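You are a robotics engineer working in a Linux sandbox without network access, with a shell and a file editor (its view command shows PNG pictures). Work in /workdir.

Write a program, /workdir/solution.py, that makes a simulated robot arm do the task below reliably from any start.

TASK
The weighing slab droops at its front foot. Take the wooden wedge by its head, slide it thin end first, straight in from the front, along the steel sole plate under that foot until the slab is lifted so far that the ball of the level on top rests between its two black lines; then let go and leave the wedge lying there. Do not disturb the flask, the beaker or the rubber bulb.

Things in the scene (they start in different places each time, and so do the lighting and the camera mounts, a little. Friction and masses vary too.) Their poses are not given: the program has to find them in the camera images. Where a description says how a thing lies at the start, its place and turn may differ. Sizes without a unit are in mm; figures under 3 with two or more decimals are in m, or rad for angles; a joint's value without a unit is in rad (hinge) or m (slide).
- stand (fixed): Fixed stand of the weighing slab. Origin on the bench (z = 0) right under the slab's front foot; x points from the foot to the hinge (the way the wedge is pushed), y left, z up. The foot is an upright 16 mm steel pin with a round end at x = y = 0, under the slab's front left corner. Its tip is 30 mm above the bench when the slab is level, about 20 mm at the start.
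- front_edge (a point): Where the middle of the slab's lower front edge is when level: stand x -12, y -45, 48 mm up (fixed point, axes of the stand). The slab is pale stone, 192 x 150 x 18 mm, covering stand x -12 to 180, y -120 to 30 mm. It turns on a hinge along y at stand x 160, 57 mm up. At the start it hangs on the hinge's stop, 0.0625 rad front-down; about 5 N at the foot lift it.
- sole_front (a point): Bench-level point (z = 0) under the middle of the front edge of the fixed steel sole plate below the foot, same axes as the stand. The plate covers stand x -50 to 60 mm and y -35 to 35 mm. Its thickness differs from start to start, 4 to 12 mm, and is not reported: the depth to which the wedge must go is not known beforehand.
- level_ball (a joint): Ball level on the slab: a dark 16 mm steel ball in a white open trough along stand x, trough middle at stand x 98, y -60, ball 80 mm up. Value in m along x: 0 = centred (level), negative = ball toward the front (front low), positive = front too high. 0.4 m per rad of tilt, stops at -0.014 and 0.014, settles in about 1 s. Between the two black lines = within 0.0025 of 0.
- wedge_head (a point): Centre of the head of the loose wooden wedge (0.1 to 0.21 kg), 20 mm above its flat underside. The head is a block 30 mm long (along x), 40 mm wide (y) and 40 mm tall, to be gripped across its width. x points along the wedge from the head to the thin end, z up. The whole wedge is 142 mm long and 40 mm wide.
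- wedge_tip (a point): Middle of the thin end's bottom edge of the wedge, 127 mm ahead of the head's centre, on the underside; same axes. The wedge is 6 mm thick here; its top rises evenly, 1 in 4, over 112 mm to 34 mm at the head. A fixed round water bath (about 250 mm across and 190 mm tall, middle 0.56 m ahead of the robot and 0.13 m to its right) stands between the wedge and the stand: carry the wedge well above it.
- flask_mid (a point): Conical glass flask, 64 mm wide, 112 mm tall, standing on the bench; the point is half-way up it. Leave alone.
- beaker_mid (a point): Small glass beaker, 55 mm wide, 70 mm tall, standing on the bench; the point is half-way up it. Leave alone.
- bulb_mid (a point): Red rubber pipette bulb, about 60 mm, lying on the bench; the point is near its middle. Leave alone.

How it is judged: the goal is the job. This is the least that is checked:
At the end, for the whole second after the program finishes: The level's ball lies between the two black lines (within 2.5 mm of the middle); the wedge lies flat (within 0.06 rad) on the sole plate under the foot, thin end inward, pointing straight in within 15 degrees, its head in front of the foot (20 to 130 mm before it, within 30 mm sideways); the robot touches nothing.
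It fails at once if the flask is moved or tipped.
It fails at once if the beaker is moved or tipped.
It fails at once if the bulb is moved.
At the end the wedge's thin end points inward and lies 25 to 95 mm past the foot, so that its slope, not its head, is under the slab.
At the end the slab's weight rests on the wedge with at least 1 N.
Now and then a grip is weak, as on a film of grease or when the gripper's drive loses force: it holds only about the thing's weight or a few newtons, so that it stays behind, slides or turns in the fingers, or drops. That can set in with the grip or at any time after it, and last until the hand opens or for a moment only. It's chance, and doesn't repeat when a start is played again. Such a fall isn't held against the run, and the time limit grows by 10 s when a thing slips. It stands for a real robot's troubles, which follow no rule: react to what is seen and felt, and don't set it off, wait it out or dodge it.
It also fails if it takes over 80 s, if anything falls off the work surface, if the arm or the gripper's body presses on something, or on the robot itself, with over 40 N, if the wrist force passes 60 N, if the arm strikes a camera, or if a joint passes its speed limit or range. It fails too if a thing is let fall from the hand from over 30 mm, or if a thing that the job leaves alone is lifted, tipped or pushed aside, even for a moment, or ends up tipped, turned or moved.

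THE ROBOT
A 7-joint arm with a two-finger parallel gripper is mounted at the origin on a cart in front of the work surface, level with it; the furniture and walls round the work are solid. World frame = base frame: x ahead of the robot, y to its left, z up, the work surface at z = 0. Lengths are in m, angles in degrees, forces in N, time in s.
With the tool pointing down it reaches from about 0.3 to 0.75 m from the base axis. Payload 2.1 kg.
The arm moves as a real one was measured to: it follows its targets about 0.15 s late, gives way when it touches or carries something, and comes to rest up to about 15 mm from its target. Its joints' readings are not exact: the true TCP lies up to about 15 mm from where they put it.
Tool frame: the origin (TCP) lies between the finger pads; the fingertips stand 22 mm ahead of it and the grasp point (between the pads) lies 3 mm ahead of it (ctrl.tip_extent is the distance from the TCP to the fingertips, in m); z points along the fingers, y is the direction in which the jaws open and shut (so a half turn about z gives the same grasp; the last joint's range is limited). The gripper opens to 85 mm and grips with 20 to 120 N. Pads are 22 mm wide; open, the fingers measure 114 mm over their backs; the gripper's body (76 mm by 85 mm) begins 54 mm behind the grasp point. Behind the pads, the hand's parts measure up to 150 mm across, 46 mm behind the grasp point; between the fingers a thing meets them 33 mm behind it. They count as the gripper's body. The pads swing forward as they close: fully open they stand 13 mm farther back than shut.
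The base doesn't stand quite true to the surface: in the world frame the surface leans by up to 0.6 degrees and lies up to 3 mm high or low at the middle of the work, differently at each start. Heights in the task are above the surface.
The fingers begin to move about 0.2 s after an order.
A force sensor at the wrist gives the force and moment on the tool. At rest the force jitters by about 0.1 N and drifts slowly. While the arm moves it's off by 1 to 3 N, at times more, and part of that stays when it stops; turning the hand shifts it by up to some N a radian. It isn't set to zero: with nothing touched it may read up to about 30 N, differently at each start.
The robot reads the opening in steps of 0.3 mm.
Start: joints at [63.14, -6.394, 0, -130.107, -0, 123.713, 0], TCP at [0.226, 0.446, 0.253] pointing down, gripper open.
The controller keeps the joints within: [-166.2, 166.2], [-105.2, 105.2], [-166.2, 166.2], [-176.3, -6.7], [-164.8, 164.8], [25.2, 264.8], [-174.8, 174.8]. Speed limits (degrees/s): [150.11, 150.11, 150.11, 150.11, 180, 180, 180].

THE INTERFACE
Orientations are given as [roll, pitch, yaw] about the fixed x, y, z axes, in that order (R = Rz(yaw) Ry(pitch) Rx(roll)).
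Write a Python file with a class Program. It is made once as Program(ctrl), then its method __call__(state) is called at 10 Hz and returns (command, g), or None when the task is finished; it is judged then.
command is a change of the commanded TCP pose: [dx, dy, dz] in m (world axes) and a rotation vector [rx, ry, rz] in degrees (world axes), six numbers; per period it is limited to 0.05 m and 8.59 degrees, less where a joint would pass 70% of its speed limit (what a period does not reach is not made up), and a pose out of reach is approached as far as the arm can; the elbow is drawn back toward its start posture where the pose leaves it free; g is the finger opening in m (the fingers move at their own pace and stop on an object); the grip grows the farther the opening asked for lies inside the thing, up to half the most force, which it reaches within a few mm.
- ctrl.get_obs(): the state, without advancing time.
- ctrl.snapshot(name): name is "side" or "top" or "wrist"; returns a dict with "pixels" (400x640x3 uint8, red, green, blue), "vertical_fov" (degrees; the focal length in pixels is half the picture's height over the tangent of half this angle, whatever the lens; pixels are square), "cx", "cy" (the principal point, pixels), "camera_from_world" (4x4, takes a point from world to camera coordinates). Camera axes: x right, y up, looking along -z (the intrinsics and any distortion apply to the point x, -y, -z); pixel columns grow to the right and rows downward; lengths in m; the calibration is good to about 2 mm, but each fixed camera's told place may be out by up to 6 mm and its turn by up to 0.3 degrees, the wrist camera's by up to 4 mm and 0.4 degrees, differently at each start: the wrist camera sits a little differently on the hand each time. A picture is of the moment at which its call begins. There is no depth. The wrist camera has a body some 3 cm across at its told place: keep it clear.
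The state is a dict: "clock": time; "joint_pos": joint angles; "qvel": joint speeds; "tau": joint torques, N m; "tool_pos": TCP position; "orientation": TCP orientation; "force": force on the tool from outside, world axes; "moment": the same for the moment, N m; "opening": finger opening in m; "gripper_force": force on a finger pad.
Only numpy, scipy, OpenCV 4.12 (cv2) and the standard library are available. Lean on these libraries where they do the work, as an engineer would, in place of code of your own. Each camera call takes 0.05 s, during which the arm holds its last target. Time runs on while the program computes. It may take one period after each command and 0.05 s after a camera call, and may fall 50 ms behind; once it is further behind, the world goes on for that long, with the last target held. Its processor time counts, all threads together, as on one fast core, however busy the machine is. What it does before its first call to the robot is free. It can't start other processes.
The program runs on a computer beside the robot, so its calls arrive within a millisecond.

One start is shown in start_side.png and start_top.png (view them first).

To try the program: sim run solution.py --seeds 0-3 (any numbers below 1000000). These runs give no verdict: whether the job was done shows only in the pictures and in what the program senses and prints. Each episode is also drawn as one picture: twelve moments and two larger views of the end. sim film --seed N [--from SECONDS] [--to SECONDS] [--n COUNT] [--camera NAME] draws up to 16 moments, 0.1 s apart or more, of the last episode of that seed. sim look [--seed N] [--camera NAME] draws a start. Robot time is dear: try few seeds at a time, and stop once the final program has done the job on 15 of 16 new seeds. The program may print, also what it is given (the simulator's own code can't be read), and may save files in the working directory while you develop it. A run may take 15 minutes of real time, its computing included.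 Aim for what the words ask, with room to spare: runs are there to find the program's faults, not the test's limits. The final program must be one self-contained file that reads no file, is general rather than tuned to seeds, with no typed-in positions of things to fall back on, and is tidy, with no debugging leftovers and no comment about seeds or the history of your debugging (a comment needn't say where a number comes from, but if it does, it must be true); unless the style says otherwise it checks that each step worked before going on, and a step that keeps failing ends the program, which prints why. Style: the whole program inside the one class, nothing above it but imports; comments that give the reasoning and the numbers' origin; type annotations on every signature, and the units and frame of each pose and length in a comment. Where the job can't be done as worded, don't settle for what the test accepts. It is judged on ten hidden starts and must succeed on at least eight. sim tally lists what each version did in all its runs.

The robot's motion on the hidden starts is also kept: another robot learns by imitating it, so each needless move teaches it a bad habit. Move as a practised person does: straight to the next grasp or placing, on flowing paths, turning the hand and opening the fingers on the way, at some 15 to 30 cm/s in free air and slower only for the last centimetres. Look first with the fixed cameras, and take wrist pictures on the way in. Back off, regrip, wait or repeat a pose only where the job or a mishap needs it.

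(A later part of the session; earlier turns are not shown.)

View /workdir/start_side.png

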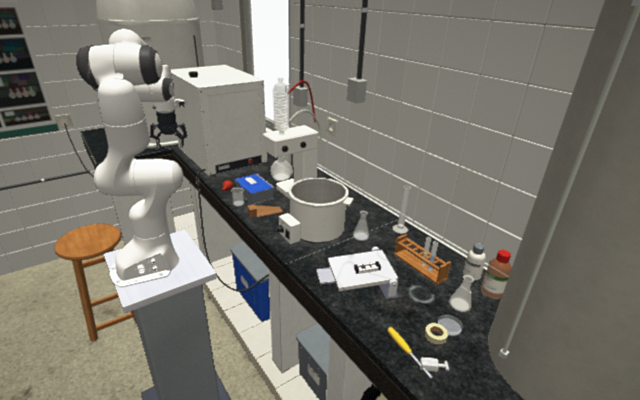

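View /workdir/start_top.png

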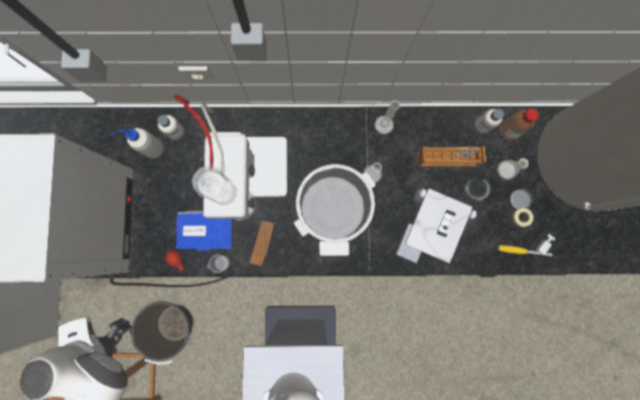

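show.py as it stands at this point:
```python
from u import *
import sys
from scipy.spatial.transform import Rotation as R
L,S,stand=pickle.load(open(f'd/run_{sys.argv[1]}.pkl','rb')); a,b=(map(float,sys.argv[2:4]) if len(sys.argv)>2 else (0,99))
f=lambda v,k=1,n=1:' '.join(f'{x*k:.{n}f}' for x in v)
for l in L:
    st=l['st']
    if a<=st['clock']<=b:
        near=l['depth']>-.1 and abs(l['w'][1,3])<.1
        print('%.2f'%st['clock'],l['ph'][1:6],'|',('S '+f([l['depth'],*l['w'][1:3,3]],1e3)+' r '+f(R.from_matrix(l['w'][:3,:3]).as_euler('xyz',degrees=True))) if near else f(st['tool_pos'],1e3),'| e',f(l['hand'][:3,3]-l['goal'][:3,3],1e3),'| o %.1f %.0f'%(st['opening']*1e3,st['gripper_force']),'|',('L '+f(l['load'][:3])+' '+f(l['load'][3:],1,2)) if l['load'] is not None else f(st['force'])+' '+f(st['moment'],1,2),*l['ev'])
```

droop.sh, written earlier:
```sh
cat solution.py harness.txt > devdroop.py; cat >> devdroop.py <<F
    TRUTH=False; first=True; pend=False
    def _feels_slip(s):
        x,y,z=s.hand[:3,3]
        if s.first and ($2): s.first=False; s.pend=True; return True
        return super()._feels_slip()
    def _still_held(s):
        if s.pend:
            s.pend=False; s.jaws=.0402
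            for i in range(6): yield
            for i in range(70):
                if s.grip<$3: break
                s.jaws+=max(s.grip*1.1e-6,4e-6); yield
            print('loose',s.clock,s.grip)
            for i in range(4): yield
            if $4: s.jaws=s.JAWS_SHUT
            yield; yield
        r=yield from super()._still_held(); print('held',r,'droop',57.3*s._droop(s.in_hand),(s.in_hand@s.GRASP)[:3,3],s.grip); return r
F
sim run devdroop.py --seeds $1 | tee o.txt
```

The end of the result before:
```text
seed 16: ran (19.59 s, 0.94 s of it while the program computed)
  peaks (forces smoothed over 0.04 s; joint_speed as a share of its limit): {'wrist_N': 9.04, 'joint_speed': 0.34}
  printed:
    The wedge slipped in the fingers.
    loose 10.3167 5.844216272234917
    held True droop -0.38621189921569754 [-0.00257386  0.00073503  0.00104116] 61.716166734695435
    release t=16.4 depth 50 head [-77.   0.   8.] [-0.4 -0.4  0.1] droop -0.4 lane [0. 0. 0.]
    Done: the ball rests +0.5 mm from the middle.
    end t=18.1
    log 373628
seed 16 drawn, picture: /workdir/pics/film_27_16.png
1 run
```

```bash
cd /workdir; bash droop.sh 16 "y<-.2 and z<.27" 2.6 1;  python show.py 373628 11 21 | cut -c1-160 | awk 'NR%2==0'
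```

```text
seed 16: ran (23.12 s, 0.77 s of it while the program computed)
  peaks (forces smoothed over 0.04 s; joint_speed as a share of its limit): {'wrist_N': 9.04, 'joint_speed': 0.34}
  printed:
    The wedge slipped in the fingers.
    loose 11.0833 0.0
    held False droop -0.29874172977080193 [-0.00266189  0.00081166  0.00078562] 0.0
    release t=20.1 depth 51 head [-76.  -0.   8.] [-0.3 -0.5  0.5] droop -0.7 lane [0. 0. 0.]
    Done: the ball rests +0.5 mm from the middle.
    end t=21.8
    log 373628
seed 16 drawn, picture: /workdir/pics/film_28_16.png
1 run
11.18 still | S -39.4 22.1 137.8 r 0.0 -0.2 0.1 | e 0.2 -0.0 0.8 | o 40.7 0 | L -1.6 0.3 -0.1 -0.04 -0.26 -0.12
11.38 still | S -39.4 22.1 137.8 r 0.0 -0.2 0.1 | e 0.3 -0.1 0.9 | o 40.7 0 | L -1.6 0.6 -0.1 -0.12 -0.26 -0.15
11.58 still | S -39.4 22.0 137.8 r 0.0 -0.2 0.1 | e 0.3 -0.1 0.9 | o 40.7 0 | L -1.4 0.5 -0.2 -0.08 -0.22 -0.14
11.78 still | S -39.3 22.0 137.9 r 0.0 -0.2 0.1 | e 0.3 -0.1 0.9 | o 28.5 0 | L -1.5 0.3 -0.2 -0.06 -0.22 -0.12
11.98 move_ | S -39.3 22.0 137.9 r 0.0 -0.2 0.1 | e 0.3 -0.1 0.9 | o 28.1 0 | L -1.6 0.3 -0.2 -0.04 -0.26 -0.12
12.18 move_ | S -39.3 22.0 137.9 r 0.0 -0.2 0.1 | e 0.3 -0.1 0.9 | o 28.1 0 | L -1.5 0.4 -0.1 -0.05 -0.22 -0.12
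12.38 rise | S -39.5 22.0 137.8 r 0.0 -0.2 0.1 | e 0.0 0.0 -1.7 | o 55.3 0 | L -1.6 0.4 0.0 -0.06 -0.24 -0.13
12.58 find_ | S -39.5 22.0 137.8 r 0.0 -0.2 0.1 | e -0.1 0.0 -1.8 | o 55.9 0 | L -1.6 0.3 0.0 -0.05 -0.25 -0.12
12.78 find_ | S -39.5 22.0 137.8 r 0.0 -0.2 0.1 | e -0.1 0.0 -1.8 | o 65.8 0 | L -1.6 0.2 0.0 -0.03 -0.25 -0.11
12.98 reach | S -39.5 22.0 137.8 r 0.0 -0.2 0.1 | e 0.2 -0.5 4.2 | o 66.1 0 | L -1.5 0.4 -0.2 -0.06 -0.24 -0.13 fit1 [ 482.2 -320.4  -48.1] [  0.  146.3] 0.68 f
13.42 reach | S -41.0 22.2 136.2 r 0.0 -0.0 0.1 | e 2.1 -4.4 60.8 | o 66.1 0 | L -1.0 -0.0 0.9 0.03 0.00 -0.08 fit1 [ 383.3 -252.5   -1.2] [  0.1 -34.1] 0.95
13.72 reach | S -51.4 24.4 85.3 r 0.1 0.3 1.2 | e -2.6 -0.9 65.1 | o 66.1 0 | L -2.0 -0.1 0.0 0.06 -0.30 -0.07 fit1 [ 378.6 -247.4    8.4] [  0.1 -33.7] 1.00
13.97 reach | S -54.8 26.2 28.9 r 0.1 0.4 2.7 | e 0.7 -2.6 27.5 | o 66.1 0 | L -1.1 -0.7 -0.2 0.22 -0.17 0.02
14.17 reach | S -58.5 28.2 -2.2 r 0.1 0.5 3.3 | e 0.7 -0.5 1.5 | o 66.1 0 | L -1.4 0.6 -1.2 -0.11 -0.31 -0.15
14.37 move_ | S -57.9 28.9 -9.6 r 0.1 0.1 3.4 | e 2.2 -0.9 -6.6 | o 66.1 0 | L -1.9 0.7 0.3 -0.14 -0.28 -0.17
14.57 move_ | S -56.7 28.9 -8.8 r 0.1 -0.1 3.4 | e 2.9 -1.6 -5.7 | o 66.1 0 | L -1.7 0.1 -0.3 0.01 -0.30 -0.09
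14.77 move_ | S -56.4 29.1 -6.4 r 0.2 -0.4 3.4 | e 3.2 -1.5 -3.3 | o 39.3 60 | L -1.1 1.1 -1.5 -0.06 -0.17 -0.16
15.07 carry | S -54.7 25.1 -4.2 r 0.2 -0.7 3.3 | e -1.8 15.4 -26.3 | o 39.3 60 | L -1.7 0.3 -1.6 -0.03 -0.39 -0.12 fit2 [-9.8  3.3 38.9] [ 0.7 -0.2] 0.93
15.37 carry | S -49.0 18.3 10.1 r 0.3 -1.5 2.4 | e -5.4 28.7 -30.1 | o 39.3 60 | L -3.6 -0.1 -2.2 0.11 -0.80 -0.07 fit2 [-10.6   3.1  39. ] [ 0.7 -0.2] 0.93
15.67 carry | S -29.3 0.0 50.8 r 0.5 -2.5 -0.2 | e -1.4 1.0 28.0 | o 39.3 60 | L -0.6 -0.2 0.6 -0.01 0.07 -0.06 fit1 [-1.7  0.7 28.9] [ 0.7 -0. ] 0.93
15.97 touch | S -34.7 -1.3 29.3 r 0.3 -0.2 -0.3 | e -6.1 2.1 11.7 | o 39.3 60 | L 0.4 -0.0 -1.1 0.01 -0.01 0.01
16.17 touch | S -32.9 -1.1 22.0 r 0.2 0.4 -0.2 | e -4.1 1.0 8.2 | o 39.3 60 | L -0.3 0.1 0.2 -0.03 -0.11 -0.02
16.37 touch | S -32.1 -0.0 17.1 r 0.2 0.6 -0.1 | e -2.7 1.3 7.3 | o 39.3 60 | L -0.3 0.3 0.1 -0.08 -0.06 -0.03
16.57 touch | S -30.9 0.5 12.1 r 0.2 0.4 -0.0 | e -1.5 1.2 6.4 | o 39.3 60 | L 0.2 -0.3 0.1 0.08 0.05 0.02
16.77 slide | S -28.7 0.8 8.2 r 0.2 0.0 0.1 | e -2.2 2.2 2.2 | o 39.3 60 | L -0.5 -0.1 2.7 0.01 0.05 0.01 fit1 [-1.6  0.7 29. ] [ 1. -0.] 0.93
17.07 slide | S -24.3 1.0 8.0 r 0.1 -0.5 0.1 | e -13.5 11.3 0.7 | o 39.3 60 | L -0.6 0.0 -0.1 -0.01 -0.09 -0.02 fit1 [-1.7  0.7 28.9] [ 0.7 -0. ] 0.93
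17.37 slide | S -3.2 1.1 8.3 r 0.1 -1.3 0.1 | e -11.6 10.5 1.0 | o 39.3 60 | L 0.2 0.4 0.7 -0.09 0.14 -0.05 fit1 [-1.8  0.7 28.9] [ 0.7 -0. ] 0.93
17.67 slide | S 12.8 1.2 7.8 r 0.1 -0.2 0.2 | e -10.6 10.4 0.5 | o 39.3 60 | L -5.3 0.6 4.7 -0.34 0.18 -0.08 fit1 [-1.6  0.7 28.8] [ 1.2 -0. ] 0.93
17.97 slide | S 23.1 1.1 9.3 r 0.0 0.4 0.2 | e -9.5 9.9 2.3 | o 39.3 60 | L -6.1 -0.0 3.5 -0.05 -0.14 0.03 ball -14.0
18.27 slide | S 35.5 0.9 8.6 r -0.0 0.2 0.2 | e -1.5 4.2 2.1 | o 39.3 60 | L -4.7 0.3 3.7 -0.10 -0.06 0.02 ball -12.8
18.57 slide | S 39.6 0.6 8.2 r -0.0 0.1 0.2 | e -0.5 3.2 2.0 | o 39.3 60 | L -5.2 0.4 4.0 -0.12 -0.23 -0.00 ball -10.0
18.87 slide | S 41.4 0.2 8.1 r -0.1 -0.0 0.4 | e -2.0 4.1 2.5 | o 39.3 60 | L -5.3 0.2 3.7 -0.08 -0.26 0.01 ball -7.5
19.17 slide | S 44.4 -0.0 8.0 r -0.2 -0.2 0.4 | e -1.9 3.8 2.6 | o 39.3 60 | L -5.4 0.3 4.2 -0.11 -0.14 -0.01 ball -5.5
19.47 slide | S 47.1 -0.2 7.9 r -0.2 -0.3 0.5 | e -1.5 3.1 2.3 | o 39.3 60 | L -5.5 0.3 5.1 -0.14 0.05 -0.01 ball -4.8
19.77 slide | S 49.2 -0.4 7.9 r -0.3 -0.4 0.6 | e -1.3 2.5 2.0 | o 39.3 60 | L -5.3 0.1 4.7 -0.09 0.10 0.01 ball -3.8
20.07 move_ | S 50.9 -0.4 8.0 r -0.3 -0.5 0.5 | e 2.8 -0.5 2.0 | o 39.3 60 | L -5.1 0.2 4.0 -0.01 0.06 0.01 ball -2.0
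20.32 move_ | S 51.6 -0.2 7.9 r -0.4 -0.4 0.3 | e 3.5 -0.9 1.9 | o 39.3 60 | L -2.5 0.0 3.3 0.05 -0.05 0.01
20.52 let_g | S 52.1 -0.3 6.8 r -0.4 -0.4 0.3 | e 3.9 -1.3 0.8 | o 55.9 0 | L 0.2 -0.0 1.5 0.02 0.14 0.00 ball 0.3
20.82 withd | S 52.6 -0.2 6.6 r -0.4 -0.4 0.3 | e 4.3 -1.5 -12.9 | o 55.9 0 | L 0.0 -0.1 1.4 0.03 0.09 0.00 ball 0.5
```

```bash
cd /workdir; cat solution.py harness.txt > devdroop.py; cat >> devdroop.py <<'E'
    first=True; once=True
    def _reach(s,o):
        if s.first: s.first=False; o=s._nudged(o,[0,0,0,0,-.6,0])
        return (yield from super()._reach(o))
    def _feels_slip(s):
        if s.once and s.hand[1,3]<-.1: s.once=False; s.in_hand=s._undrooped(); return True
        return super()._feels_slip()
    def _still_held(s):
        r=yield from super()._still_held(); print('held',r,'droop',57.3*s._droop(s.in_hand),(s.in_hand@s.GRASP)[:3,3],s.grip); return r
E
sim run devdroop.py --seeds 17 | tee o.txt; python show.py $(awk '/log /{print $2}' o.txt) 7 14 | cut -c1-160 | awk 'NR%2==0'; sed -n 60,420p solution.py
```

```text
seed 17: ran (24.53 s, 0.48 s of it while the program computed)
  peaks (forces smoothed over 0.04 s; joint_speed as a share of its limit): {'wrist_N': 8.91, 'joint_speed': 0.75}
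  printed:
    The jaws have no firm hold of the head.
    The jaws have no firm hold of the head.
    The jaws have no firm hold of the head.
    The jaws have no firm hold of the head.
    The jaws have no firm hold of the head.
    The jaws have no firm hold of the head.
    Giving up: the slab is not level after 6 grips
    log 374319
seed 17 drawn, picture: /workdir/pics/film_29_17.png
1 run
7.17 reach | 372.8 82.0 254.7 | e -46.5 20.8 126.7 | o 66.1 0 | L 0.6 -1.2 1.7 0.47 1.31 0.37 fit1 [420.5  59.8   7. ] [ -0.1 -20.7] 1.00
7.47 reach | 408.2 78.2 203.2 | e -12.1 18.2 131.8 | o 66.1 0 | L 1.3 1.1 0.7 -0.29 0.88 -0.48 fit1 [419.4  58.4   5.3] [ -0.1 -20.9] 1.00
7.72 reach | 416.8 80.1 147.3 | e -2.9 21.2 103.4 | o 66.1 0 | L 1.5 -1.2 0.7 0.44 0.79 0.51
7.92 reach | 415.2 83.8 107.2 | e -4.3 25.2 72.0 | o 66.1 0 | L 1.2 0.5 -0.6 -0.20 0.19 -0.25
8.12 move_ | 419.3 83.4 96.4 | e -0.0 25.0 62.1 | o 66.1 0 | L 0.9 -0.0 0.7 0.04 0.60 0.01
8.32 move_ | 422.4 81.5 94.6 | e 3.0 23.1 60.3 | o 66.1 0 | L 0.3 -0.2 0.4 0.11 0.31 0.10
8.53 move_ | 424.1 79.8 94.4 | e 4.8 21.4 60.1 | o 38.0 0 | L 0.5 0.0 0.6 0.04 0.43 0.01
8.78 move_ | 423.8 81.3 94.0 | e 4.5 22.9 59.7 | o 28.1 0 | L 0.5 0.1 0.2 0.03 0.25 -0.02
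8.97 move_ | 423.6 82.8 93.9 | e 4.3 24.4 59.6 | o 41.4 0 | L 0.7 -0.2 0.2 0.12 0.29 0.05
9.18 rise | 423.5 83.2 94.2 | e -0.1 0.0 -17.8 | o 55.9 0 | L 1.5 -0.8 -0.8 0.23 0.32 0.17
9.38 rise | 424.6 98.2 110.9 | e 1.1 15.1 -34.9 | o 55.9 0 | L 0.7 0.2 -0.2 -0.01 0.31 -0.04
9.57 rise | 425.8 106.4 145.6 | e 2.2 23.2 -22.6 | o 55.9 0 | L 0.5 -0.2 0.8 0.19 0.50 0.06
9.78 rise | 428.4 101.7 181.8 | e 4.8 18.6 3.0 | o 55.9 0 | L 0.6 -0.7 0.9 0.26 0.50 0.17
9.97 find_ | 426.9 102.9 198.7 | e 3.4 19.8 18.7 | o 55.9 0 | L 1.0 -0.3 0.8 0.12 0.61 0.07
10.18 find_ | 426.1 104.1 203.0 | e 2.5 20.9 23.0 | o 55.9 0 | L 0.7 -0.3 0.2 0.11 0.36 0.08
10.38 find_ | 425.3 102.9 202.9 | e 1.7 19.8 22.9 | o 66.1 0 | L 0.9 -0.6 0.6 0.20 0.54 0.14
10.68 reach | 424.1 101.7 202.0 | e 2.2 28.5 48.6 | o 66.1 0 | L 0.6 0.1 0.4 0.01 0.39 -0.02 fit1 [419.1  57.4   5.6] [ -0.  -21.1] 0.93
10.97 reach | 419.2 91.3 184.0 | e 0.0 33.3 94.6 | o 66.1 0 | L 0.8 0.8 1.7 -0.21 0.69 -0.19 fit1 [418.5  57.7   5.8] [ -0.1 -20.8] 0.93
11.28 reach | 409.4 74.1 122.4 | e -9.1 16.3 72.9 | o 66.1 0 | L 0.9 -1.1 -0.6 0.29 0.10 0.26
11.47 reach | 408.7 75.4 86.3 | e -9.5 17.3 49.5 | o 66.1 0 | L 0.8 -0.4 0.6 0.22 0.39 0.11
11.68 reach | 411.9 76.1 61.5 | e -6.0 17.9 27.0 | o 66.1 0 | L 0.2 -1.2 -0.3 0.50 -0.04 0.30
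11.88 move_ | 415.3 75.6 54.4 | e -2.6 17.3 19.9 | o 66.1 0 | L 1.0 -0.0 0.1 0.10 0.32 0.01
12.07 move_ | 417.1 74.5 54.5 | e -0.8 16.3 19.9 | o 52.9 0 | L 1.0 -0.8 1.0 0.23 0.52 0.16
12.28 move_ | 418.7 75.6 55.3 | e 0.8 17.4 20.7 | o 39.0 59 | L 0.7 -0.2 -1.5 0.05 -0.12 0.04 fit1 [ 3.5 13.6 49. ] [-2.5  0. ] 0.13
12.53 move_ | 418.7 75.9 55.0 | e 0.8 17.6 20.5 | o 39.0 60 | L -0.3 -1.1 4.9 -0.02 1.09 0.22
12.72 rise | 418.1 76.6 54.3 | e 0.0 0.0 -6.0 | o 55.9 0 | L 0.9 0.2 0.5 0.07 0.29 -0.03 fit1 [422.4  72.1   9.2] [ -0.1 -26.3] 0.47
12.97 rise | 422.0 81.1 60.2 | e 3.9 4.5 -43.6 | o 55.9 0 | L 0.4 -1.4 -2.5 0.30 -0.39 0.31
13.18 rise | 430.4 100.4 102.7 | e 12.3 23.8 -37.9 | o 55.9 0 | L 1.1 1.3 0.5 -0.18 0.46 -0.28
13.38 rise | 426.2 97.3 151.1 | e 8.1 20.6 -14.1 | o 55.9 0 | L 0.4 -0.7 -0.7 0.23 -0.02 0.18
13.57 rise | 420.8 97.6 181.3 | e 2.7 21.0 3.6 | o 55.9 0 | L 0.4 -0.7 1.0 0.24 0.38 0.18
13.78 rise | 421.6 98.3 195.6 | e 3.4 21.6 15.6 | o 55.9 0 | L 0.7 -0.1 0.1 0.08 0.25 0.03
13.97 find_ | 422.3 97.4 198.9 | e 4.2 20.8 18.9 | o 55.9 0 | L 0.7 -0.0 -0.2 0.06 0.17 0.02
    BALL_DEPTH = .018  # the ball is watched from here: on the thickest plate it leaves its stop at 0.025
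    SPEED = .26  # m/s in free air
    SENSOR = np.array([0, 0, -.247])  # tool frame: where the moment is taken, measured by dragging the fingertips
    ARM_LAG = .25  # s from issuing a command to the arm being there, measured
    BALL_LAG = .35  # s, about a third of the ball's settling time
    BALL_GOOD = .0016  # m: of the 2.5 mm allowed, the rest is left for the reading's error of about 0.5 mm
    ATTEMPTS = 6

    def __init__(self, ctrl: object) -> None:
        cv2.setNumThreads(1)
        self.ctrl = ctrl
        self.wedge_parts = [self._prism(*part) for part in self.WEDGE]
        self._sense(ctrl.get_obs())
        self.goal = self.hand.copy()  # where the TCP should be, arm frame
        self.end = self.goal  # where the present move ends, arm frame
        self.sent = self.hand.copy()  # the sum of the commands so far, arm frame
        self.trim = np.zeros(6)  # added to the goal against sag and joint friction: m and rad, arm axes
        self.trimming = True  # off in contact, where the arm has to give way
        self.goals: deque = deque([(self.clock, self.goal)], maxlen=8)
        self.wrenches: deque = deque(maxlen=8)
        self.jaws = self.JAWS_WIDE
        self.in_hand = np.linalg.inv(self.GRASP)  # the wedge, tool frame
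        self.misread = np.eye(4)  # tool frame: hand @ misread is the TCP in the scene frame
        self.known_grip, self.known_pose = 0., self.in_hand  # N and tool frame: what a slip is measured from
        self.unloaded = self.wrench  # the reading with the wedge hanging free: N and N m, world axes
        # What the survey finds.
        self.side_fix = np.eye(4)  # takes scene points to where the side camera's calibration has them
        self.stand: np.ndarray  # pose, scene frame
        self.bath: np.ndarray  # scene x and y of its axis, m
        self.lying: np.ndarray  # the loose wedge: scene frame at first, arm frame once the wrist camera saw it
        self.lane: np.ndarray  # see _plan_lane
        self.ball_patterns: np.ndarray  # see _learn_level
        self.script = self._job()

    def __call__(self, state: dict) -> tuple[np.ndarray, float] | None:
        """Advance the script by one period and turn its goal into a command (m and degrees, world axes)."""
        self._sense(state)
        self.wrenches.append(self.wrench)
        try:
            next(self.script)
        except StopIteration:
            return None
        except RuntimeError as reason:
            print(f"Giving up: {reason}")
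            return None
        if self.trimming:
            times = [time for time, _ in self.goals]
            errors = np.array([self._between(self.hand, goal) for _, goal in self.goals])
            error = np.array([np.interp(self.clock - self.ARM_LAG, times, axis) for axis in errors.T])
            # At speed the error is mostly lag, so little of it is taken up.
            gain = .2 / (1 + (np.linalg.norm(errors[-1, :3]) / .02) ** 2)
            limit = np.repeat([.015, .04], 3)
            self.trim = np.clip(self.trim + gain * error, -limit, limit)
        self.goals.append((self.clock, self.goal))
        # Rising, the arm bulges away from its base by about a seventh of the height it lags.
        bulge = max(self.goal[2, 3] - self.hand[2, 3], 0) / 7 * self.hand[:2, 3] / np.linalg.norm(self.hand[:2, 3])
        step = self._between(self.sent, self._nudged(self.goal, self.trim - np.r_[bulge, 0, 0, 0, 0]))
        # Stay inside the controller's 0.05 m and 0.15 rad a period, as it drops what lies beyond.
        step /= max(1, np.linalg.norm(step[:3]) / .048, np.linalg.norm(step[3:]) / .145)
        self.sent = self._nudged(self.sent, step)
        return np.r_[step[:3], np.degrees(step[3:])], self.jaws

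    def _sense(self, state: dict) -> None:
        """Keep time, opening (m), grip (N), TCP pose (arm frame) and wrench (N and N m, world axes)."""
        self.clock, self.opening, self.grip = state["clock"], state["opening"], state["gripper_force"]
        turn = Rotation.from_euler("xyz", state["orientation"], degrees=True).as_rotvec()
        self.hand = self._pose(state["tool_pos"], turn)
        self.wrench = np.r_[state["force"], state["moment"]]

    def _period(self) -> float:
        """The length (s) of the last control period: a picture stretches it from 0.1 to 0.15 s."""
        return .15 if .125 < self.clock - self.goals[-1][0] < .25 else .1

    # ---------------------------------------------------------------- the job

    def _job(self) -> Generator[None, None, None]:
        """The whole task. Each yield is one control period."""
        self._survey()
        under_foot = False
        for _ in range(self.ATTEMPTS):
            if self.lying[2, 2] < .5:
                raise RuntimeError("the wedge lies on its side, where its head cannot be gripped across the width")
            held = yield from self._pick(under_foot)
            if held and not under_foot:
                held = yield from self._bring()
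            if held:
                yield from self._slide()
                under_foot = self._depth() > self.SAFE_DEPTH
                ball = yield from self._let_go()
                if abs(ball) < self.BALL_GOOD:
                    yield from self._withdraw()
                    ball = self._read_ball()
                    if abs(ball) < self.BALL_GOOD + self.BALL_STEP:
                        print(f"Done: the ball rests {ball * 1e3:+.1f} mm from the middle.")
                        return
                print(f"The ball rests {ball * 1e3:+.1f} mm from the middle: gripping again.")
            yield from self._find_again()
        raise RuntimeError(f"the slab is not level after {self.ATTEMPTS} grips")

    def _survey(self) -> None:
        """Find stand, bath and wedge (scene frame) with the fixed cameras and plan the way in."""
        top, side = self._look("top"), self._look("side")
        self.stand = self._find_stand(top)
        # Capped, the slab's lit top looks like its shaded flanks, so the strongest edge is that against the bench.
        capped = {**side, "grey": np.minimum(side["grey"], 165)}
        seen, share = self._fit_slab(capped, self.stand, [.01, .01, .01, .003, .003, .005], (8, 4, 2))
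        if share < .5:
            raise RuntimeError("the side camera does not show the slab where the top camera does")
        self.side_fix = seen @ np.linalg.inv(self.stand)
        side = self._reframed(side, self.side_fix)
        self._learn_level(side)
        self.bath = self._find_bath(top)
        self.lane = self._plan_lane()
        self.lying = self._find_wedge([top, side], (6, 3, 2))
        if self.lying is None:
            raise RuntimeError("the wedge is not in sight")

    def _reach(self, offset: np.ndarray) -> Generator[None, None, bool]:
        """Bring the TCP to the pose offset (wedge frame), correcting by wrist pictures. False if it cannot."""
        planned = self.lying @ offset
        way = planned[:3, 3] - self.goal[:3, 3]
        if np.linalg.norm(way) < .006:
            return True
        # From afar, come down from 0.15 m above: that clears the beaker and shows the wedge whole.
        across = np.linalg.norm(way[:2])
        corners = [planned[:3, 3] + [0, 0, min(.15, .05 + across)]] if across > .02 else []
        if corners and self.goal[2, 3] < corners[0][2]:
            corners.insert(0, np.r_[self.goal[:2, 3], corners[0][2]])
        seen = short = np.linalg.norm(way) < .1
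        free = self.wrench[2]
        for left in self._travel(corners, planned):
            if .02 < left < .26:
                pose, share = self._fit_lying(self._look("wrist"), self.lying, 14 if seen else 36)
                if share > .6:
                    self.lying, self.end, seen = pose, pose @ offset, True
            if left < .06 and (not seen or self.wrench[2] - free > 9):
                print("A finger struck something." if seen else "The wedge is not where it was expected.")
                yield from self._rise(.18)
                return False
            yield
        for _ in range(5 * short):  # a short move leaves the trim no time to work off the joints' friction
            yield
        return True

    def _pick(self, under_foot: bool) -> Generator[None, None, bool]:
        """Reach for the head and grip it. True if it is held."""
        self.jaws = self.JAWS_FREE if under_foot else self.JAWS_WIDE
        if not (yield from self._reach(self.GRASP)):
            return False
        # The fingers start 0.2 s after the order, by when the arm has arrived.
        yield from self._move_jaws(self.JAWS_SHUT)
        # The jaws square the wedge to the hand in all but pitch.
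        guess = np.linalg.inv(self.hand) @ self.lying
        guess[:3, :3] = self._pose(turn=(0, -self._droop(guess), 0))[:3, :3] @ self.GRASP[:3, :3]
        self.in_hand, share = self._fit_held(self._look("wrist"), guess)
        self.known_grip, self.known_pose = self.grip, self.in_hand
        if abs(self.opening - .04) > .004 or share < .5 or self.grip < self.WEAK_GRIP:
            print("The jaws have no firm hold of the head.")
            return False
        return True

    def _bring(self) -> Generator[None, None, bool]:
        """Carry the wedge over the bath and rest its thin end on the plate. False if it has to be picked again."""
        for _ in range(self.ATTEMPTS):
            if (yield from self._carry()):
                yield from self._lay_flat(self._lane_pose(self.LANDING_DEPTH, .008) @ self._grip_offset())
                yield from self._touch_down()
                return True
            print("The wedge slipped in the fingers.")
            gripped = self.known_pose
            if not (yield from self._still_held()):
                return False
            spoilt = self.grip < self.WEAK_GRIP or self._shifted(gripped, self.in_hand, 1)
            if spoilt and self.hand[1, 3] > self.bath[1] + self.RIM_RADIUS:
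                # Not yet over the bath: put it back where it lay and take a fresh grip.
                flat = self.lying @ np.linalg.inv(self._undrooped())
                above = self._on_arc(flat, self._droop(self.in_hand))
                for _ in self._travel([], above):
                    yield
                yield from self._lay_flat(flat)
                return False
        raise RuntimeError("the wedge keeps slipping in the fingers")

    def _carry(self) -> Generator[None, None, bool]:
        """Fly the wedge to 9 mm above the thickest plate, guided by the fixed cameras. False if it slips."""
        hover = self._lane_pose(self.LANDING_DEPTH, .021)
        droop = self._droop(self.in_hand)
        droop *= droop > .1

        def target() -> np.ndarray:
            return self._on_arc(hover @ self._grip_offset(), droop)

        views: deque = deque(maxlen=2)
        cameras = cycle(["top", "side", "wrist"])
        for left in self._travel(self._over_bath(target(), droop), target(), .03):
            camera = next(cameras) if left < .36 else "wrist"
            if self._feels_slip() or (camera == "wrist" and self._sees_slip()):
                return False
            if camera != "wrist":
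                # Put in the tool frame, pictures taken at different moments make a stereo pair.
                views.append(self._reframed(self._look(camera), self.hand))
                if len(views) == 2:
                    self._sight_hand(list(views))
                    self.end = target()
            yield
        return True

    def _lay_flat(self, flat: np.ndarray) -> Generator[None, None, None]:
        """If the wedge hangs tip down, lower its head round the resting tip to the TCP pose flat (arm frame)."""
        droop = self._droop(self.in_hand)
        if droop < .1:
            return
        self.trimming = False
        for angle in np.linspace(droop, 0, int(droop / .06) + 3):
            self.goal = self._on_arc(flat, angle)
            yield
        if not (yield from self._still_held()):
            raise RuntimeError("the wedge fell out while being laid flat")

    def _touch_down(self) -> Generator[None, None, None]:
        """Sink until the plate, of unknown thickness, bears the thin end."""
        while self._held_pose()[2, 3] > -.008 and self.hand[2, 3] - self.goal[2, 3] < .03:
            self.unloaded = np.median(list(self.wrenches)[:-1], axis=0)
            change = self.wrench - self.unloaded
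            # About 1 N at the thin end shows in the moment before it stands out of the force's noise.
            if change[2] > 2 or (change[2] > .5 and np.linalg.norm(change[3:]) > .13):
                self.goal = self._nudged(self.goal, [0, 0, .002, 0, 0, 0])  # the lagging arm would sink on
                return
            self.goal = self._nudged(self.goal, [0, 0, -.02 * self._period(), 0, 0, 0])
            yield
        raise RuntimeError("the wedge did not meet the sole plate")

    def _slide(self) -> Generator[None, None, None]:
        """Push the wedge along the plate until the ball is about to rest in the middle, or the grip slips."""
        self.trimming = False
        deadline = self.clock + 15
        level_depth = .047  # the least it can be: the foot's 30 mm on the thickest plate
        if self._depth() > self.BALL_DEPTH:
            level_depth = self._depth() - self._read_ball() / self.BALL_PER_DEPTH
        if level_depth < self._depth() - .002:
            # In too far. The fingers have play, so draw well back and finish with a push as usual.
            while self._depth() > level_depth - .004 and self.clock < deadline and not self._feels_slip():
                self._glide(-.022, self._depth())
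                yield
        times, depths, speed = [], [], 0.
        for watch_grip in cycle([False, False, False, True]):
            depth = self._depth()
            times.append(self.clock)
            depths.append(depth)
            slipped = self._feels_slip() or (depth > self.SAFE_DEPTH and self.grip < self.WEAK_GRIP)
            if depth < self.BALL_DEPTH or (watch_grip and level_depth - depth > .004):
                slipped |= self._sees_slip()
            else:
                # The ball shows the depth of a moment ago. While it is on its stop this gives a lower bound.
                then = np.interp(self.clock - self.BALL_LAG, times, depths)
                level_depth += .6 * (then - self._read_ball() / self.BALL_PER_DEPTH - level_depth)
            if slipped:
                print("The grip slipped while sliding.")
                if depth > self.SAFE_DEPTH or not (yield from self._still_held()):
                    return
            left, push = level_depth - depth, -self._load(0)[0]
            if left < .0014:  # the arm runs on by about this much while it stops and lets go
                return
            if depth > .095 or push > 20 or self.clock > deadline:
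                raise RuntimeError("the wedge goes no farther and the slab is not level")
            # Slow down as the ball nears the middle, but not while the arm is still taking up the load.
            slowest, fastest = .005 if push > 2 else .013, np.interp(depth, [.005, .035], [.06, .028])
            speed = min(np.clip(1.4 * left, slowest, fastest), speed + .03)
            self._glide(speed, depth)
            yield

    def _glide(self, speed: float, depth: float) -> None:
        """Move the goal along the lane at speed (m/s), giving way so that the wedge at depth (m) lies flat.

        A wedge held off the plate would sink when let go, and the slab with it.
        """
        pivot = self.TIP - min(depth - self.PLATE_FRONT, .13) / 2  # wedge x: middle of the part on the plate
        frame = self.goal @ self.misread @ self.in_hand @ self._pose((pivot, 0, 0))
        load = self._load(pivot)
        off = self._between(self._held_pose(), self._lane_pose(depth + speed * self.ARM_LAG, 0))
        shift, turn = off.reshape(2, 3) @ frame[:3, :3]
        press = np.interp(depth, [0, .03], [2, 4])  # N
        tilt = turn[:2]
        if depth > 0 and abs(load[0]) > 2.5:
            # Under the foot's load the moments tell roll and pitch better than the joints do, past their noise.
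            noise = np.array([.05, .08])  # N m
            tilt = .1 * (load[3:5] - np.clip(load[3:5], -noise, noise))
        # Joint friction tips the hand up by about 0.025 rad as the slide starts: lead against it.
        tilt = np.clip(tilt, -.025, .025) + [0, .7 * speed * (depth < -.015)]
        lift = np.clip(.0012 * (load[2] - press), -.008, .008)
        rate = np.r_[speed, 1.2 * (shift[1] + pivot * turn[2]), lift, tilt, 1.2 * turn[2]]  # m/s and rad/s
        step = rate * self._period()
        self.goal = frame @ self._pose(step[:3], step[3:]) @ np.linalg.inv(frame) @ self.goal

    def _let_go(self) -> Generator[None, None, float]:
        """Open the jaws and return where the ball then rests (m along stand x)."""
        # Take the push off the springy arm, or it would drive the wedge on and leap as the jaws open.
        push = self._load(0)[0] * self._held_pose()[:3, 0]
        self.goal = self._nudged(self.goal, np.r_[push / 1200, 0, 0, 0])
        self.lying = self.hand @ self.in_hand
        yield from self._move_jaws(self.JAWS_FREE)
        readings = [self._read_ball()]
        while len(readings) < 3 or (np.ptp(readings[-3:]) > .0004 and len(readings) < 12):
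            yield
            readings.append(self._read_ball())
        return float(np.mean(readings[-2:]))

    def _withdraw(self) -> Generator[None, None, None]:
        """Lift the fingers clear of the 40 mm head, then lean away from the bath's rim."""
        away = self.goal[:2, 3] - self.bath
        end = self._nudged(self.goal, np.r_[.025 * away / np.linalg.norm(away), .08, 0, 0, 0])
        for _ in self._travel([self.goal[:3, 3] + [0, 0, .06]], end):
            yield
        yield

    def _still_held(self) -> Generator[None, None, bool]:
        """After a slip, let the arm stop and measure the wedge in the hand anew. False if it is gone."""
        for _ in range(3):
            yield
        if self.opening < self.JAWS_EMPTY:
            return False
        wrist = self._look("wrist")
        guesses = [self._pose((0, 0, drop), (0, -droop, 0)) @ self._undrooped()
                   for droop in np.arange(-.15, 1.6, .15) for drop in (0, .008, .016)]
        mask = self._wood_mask(wrist)
        guess = guesses[np.argmin([self._mismatch(wrist, mask, self.hand @ pose) for pose in guesses])]
        self.in_hand, share = self._fit_held(wrist, guess)
        self.known_grip, self.known_pose = self.grip, self.in_hand
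        return share > .5 and np.linalg.norm((self.in_hand @ self.GRASP)[:3, 3]) < .03

    def _find_again(self) -> Generator[None, None, None]:
        """Open the hand and find the wedge: with the wrist camera if it is below, else with the fixed ones."""
        yield from self._move_jaws(self.JAWS_FREE)
        # Go on from where the hand is, without a jump in the command.
        self.goal, self.trim, self.trimming = self.hand, self._between(self.hand, self.sent), True
        if np.linalg.norm(self._between(self.hand, self.lying @ self.GRASP)[:3]) < .05:
            # It has not fallen, so it still lies on its underside.
            pose, share = self._fit_lying(self._look("wrist"), self.lying, 36)
            if share > .6:
                self.lying = pose
                return
        yield from self._rise(.18)
        self.jaws = self.JAWS_WIDE
        for _ in range(5):  # a fallen wedge rocks for about a second
            yield
        above = self._look("wrist")
        pose = self._find_wedge([above], (20, 8, 4))
        if pose is None:
            # The arm hides the bench from the top camera: draw it back to 0.33 m from the base.
            end = self.goal.copy()
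            end[:3, 3] = np.r_[.33 * end[:2, 3] / np.linalg.norm(end[:2, 3]), self.CARRY_HEIGHT]
            for _ in self._travel([], end):
                yield
            above = self._look("top")
            pose = self._find_wedge([above, self._look("side")], (6, 3, 2))
        if pose is None:
            raise RuntimeError("the wedge fell and is not to be seen lying on the bench")
        # The fingers need bare bench, which is dark, on both sides of the head. Glassware and fittings are bright.
        beside = np.mgrid[-.012:.012:5j, .034:.06:5j, 0:1].reshape(3, -1).T
        for side in (1, -1):
            uv = self._project(above, self._apply(pose, beside * [1, side, 1]))
```

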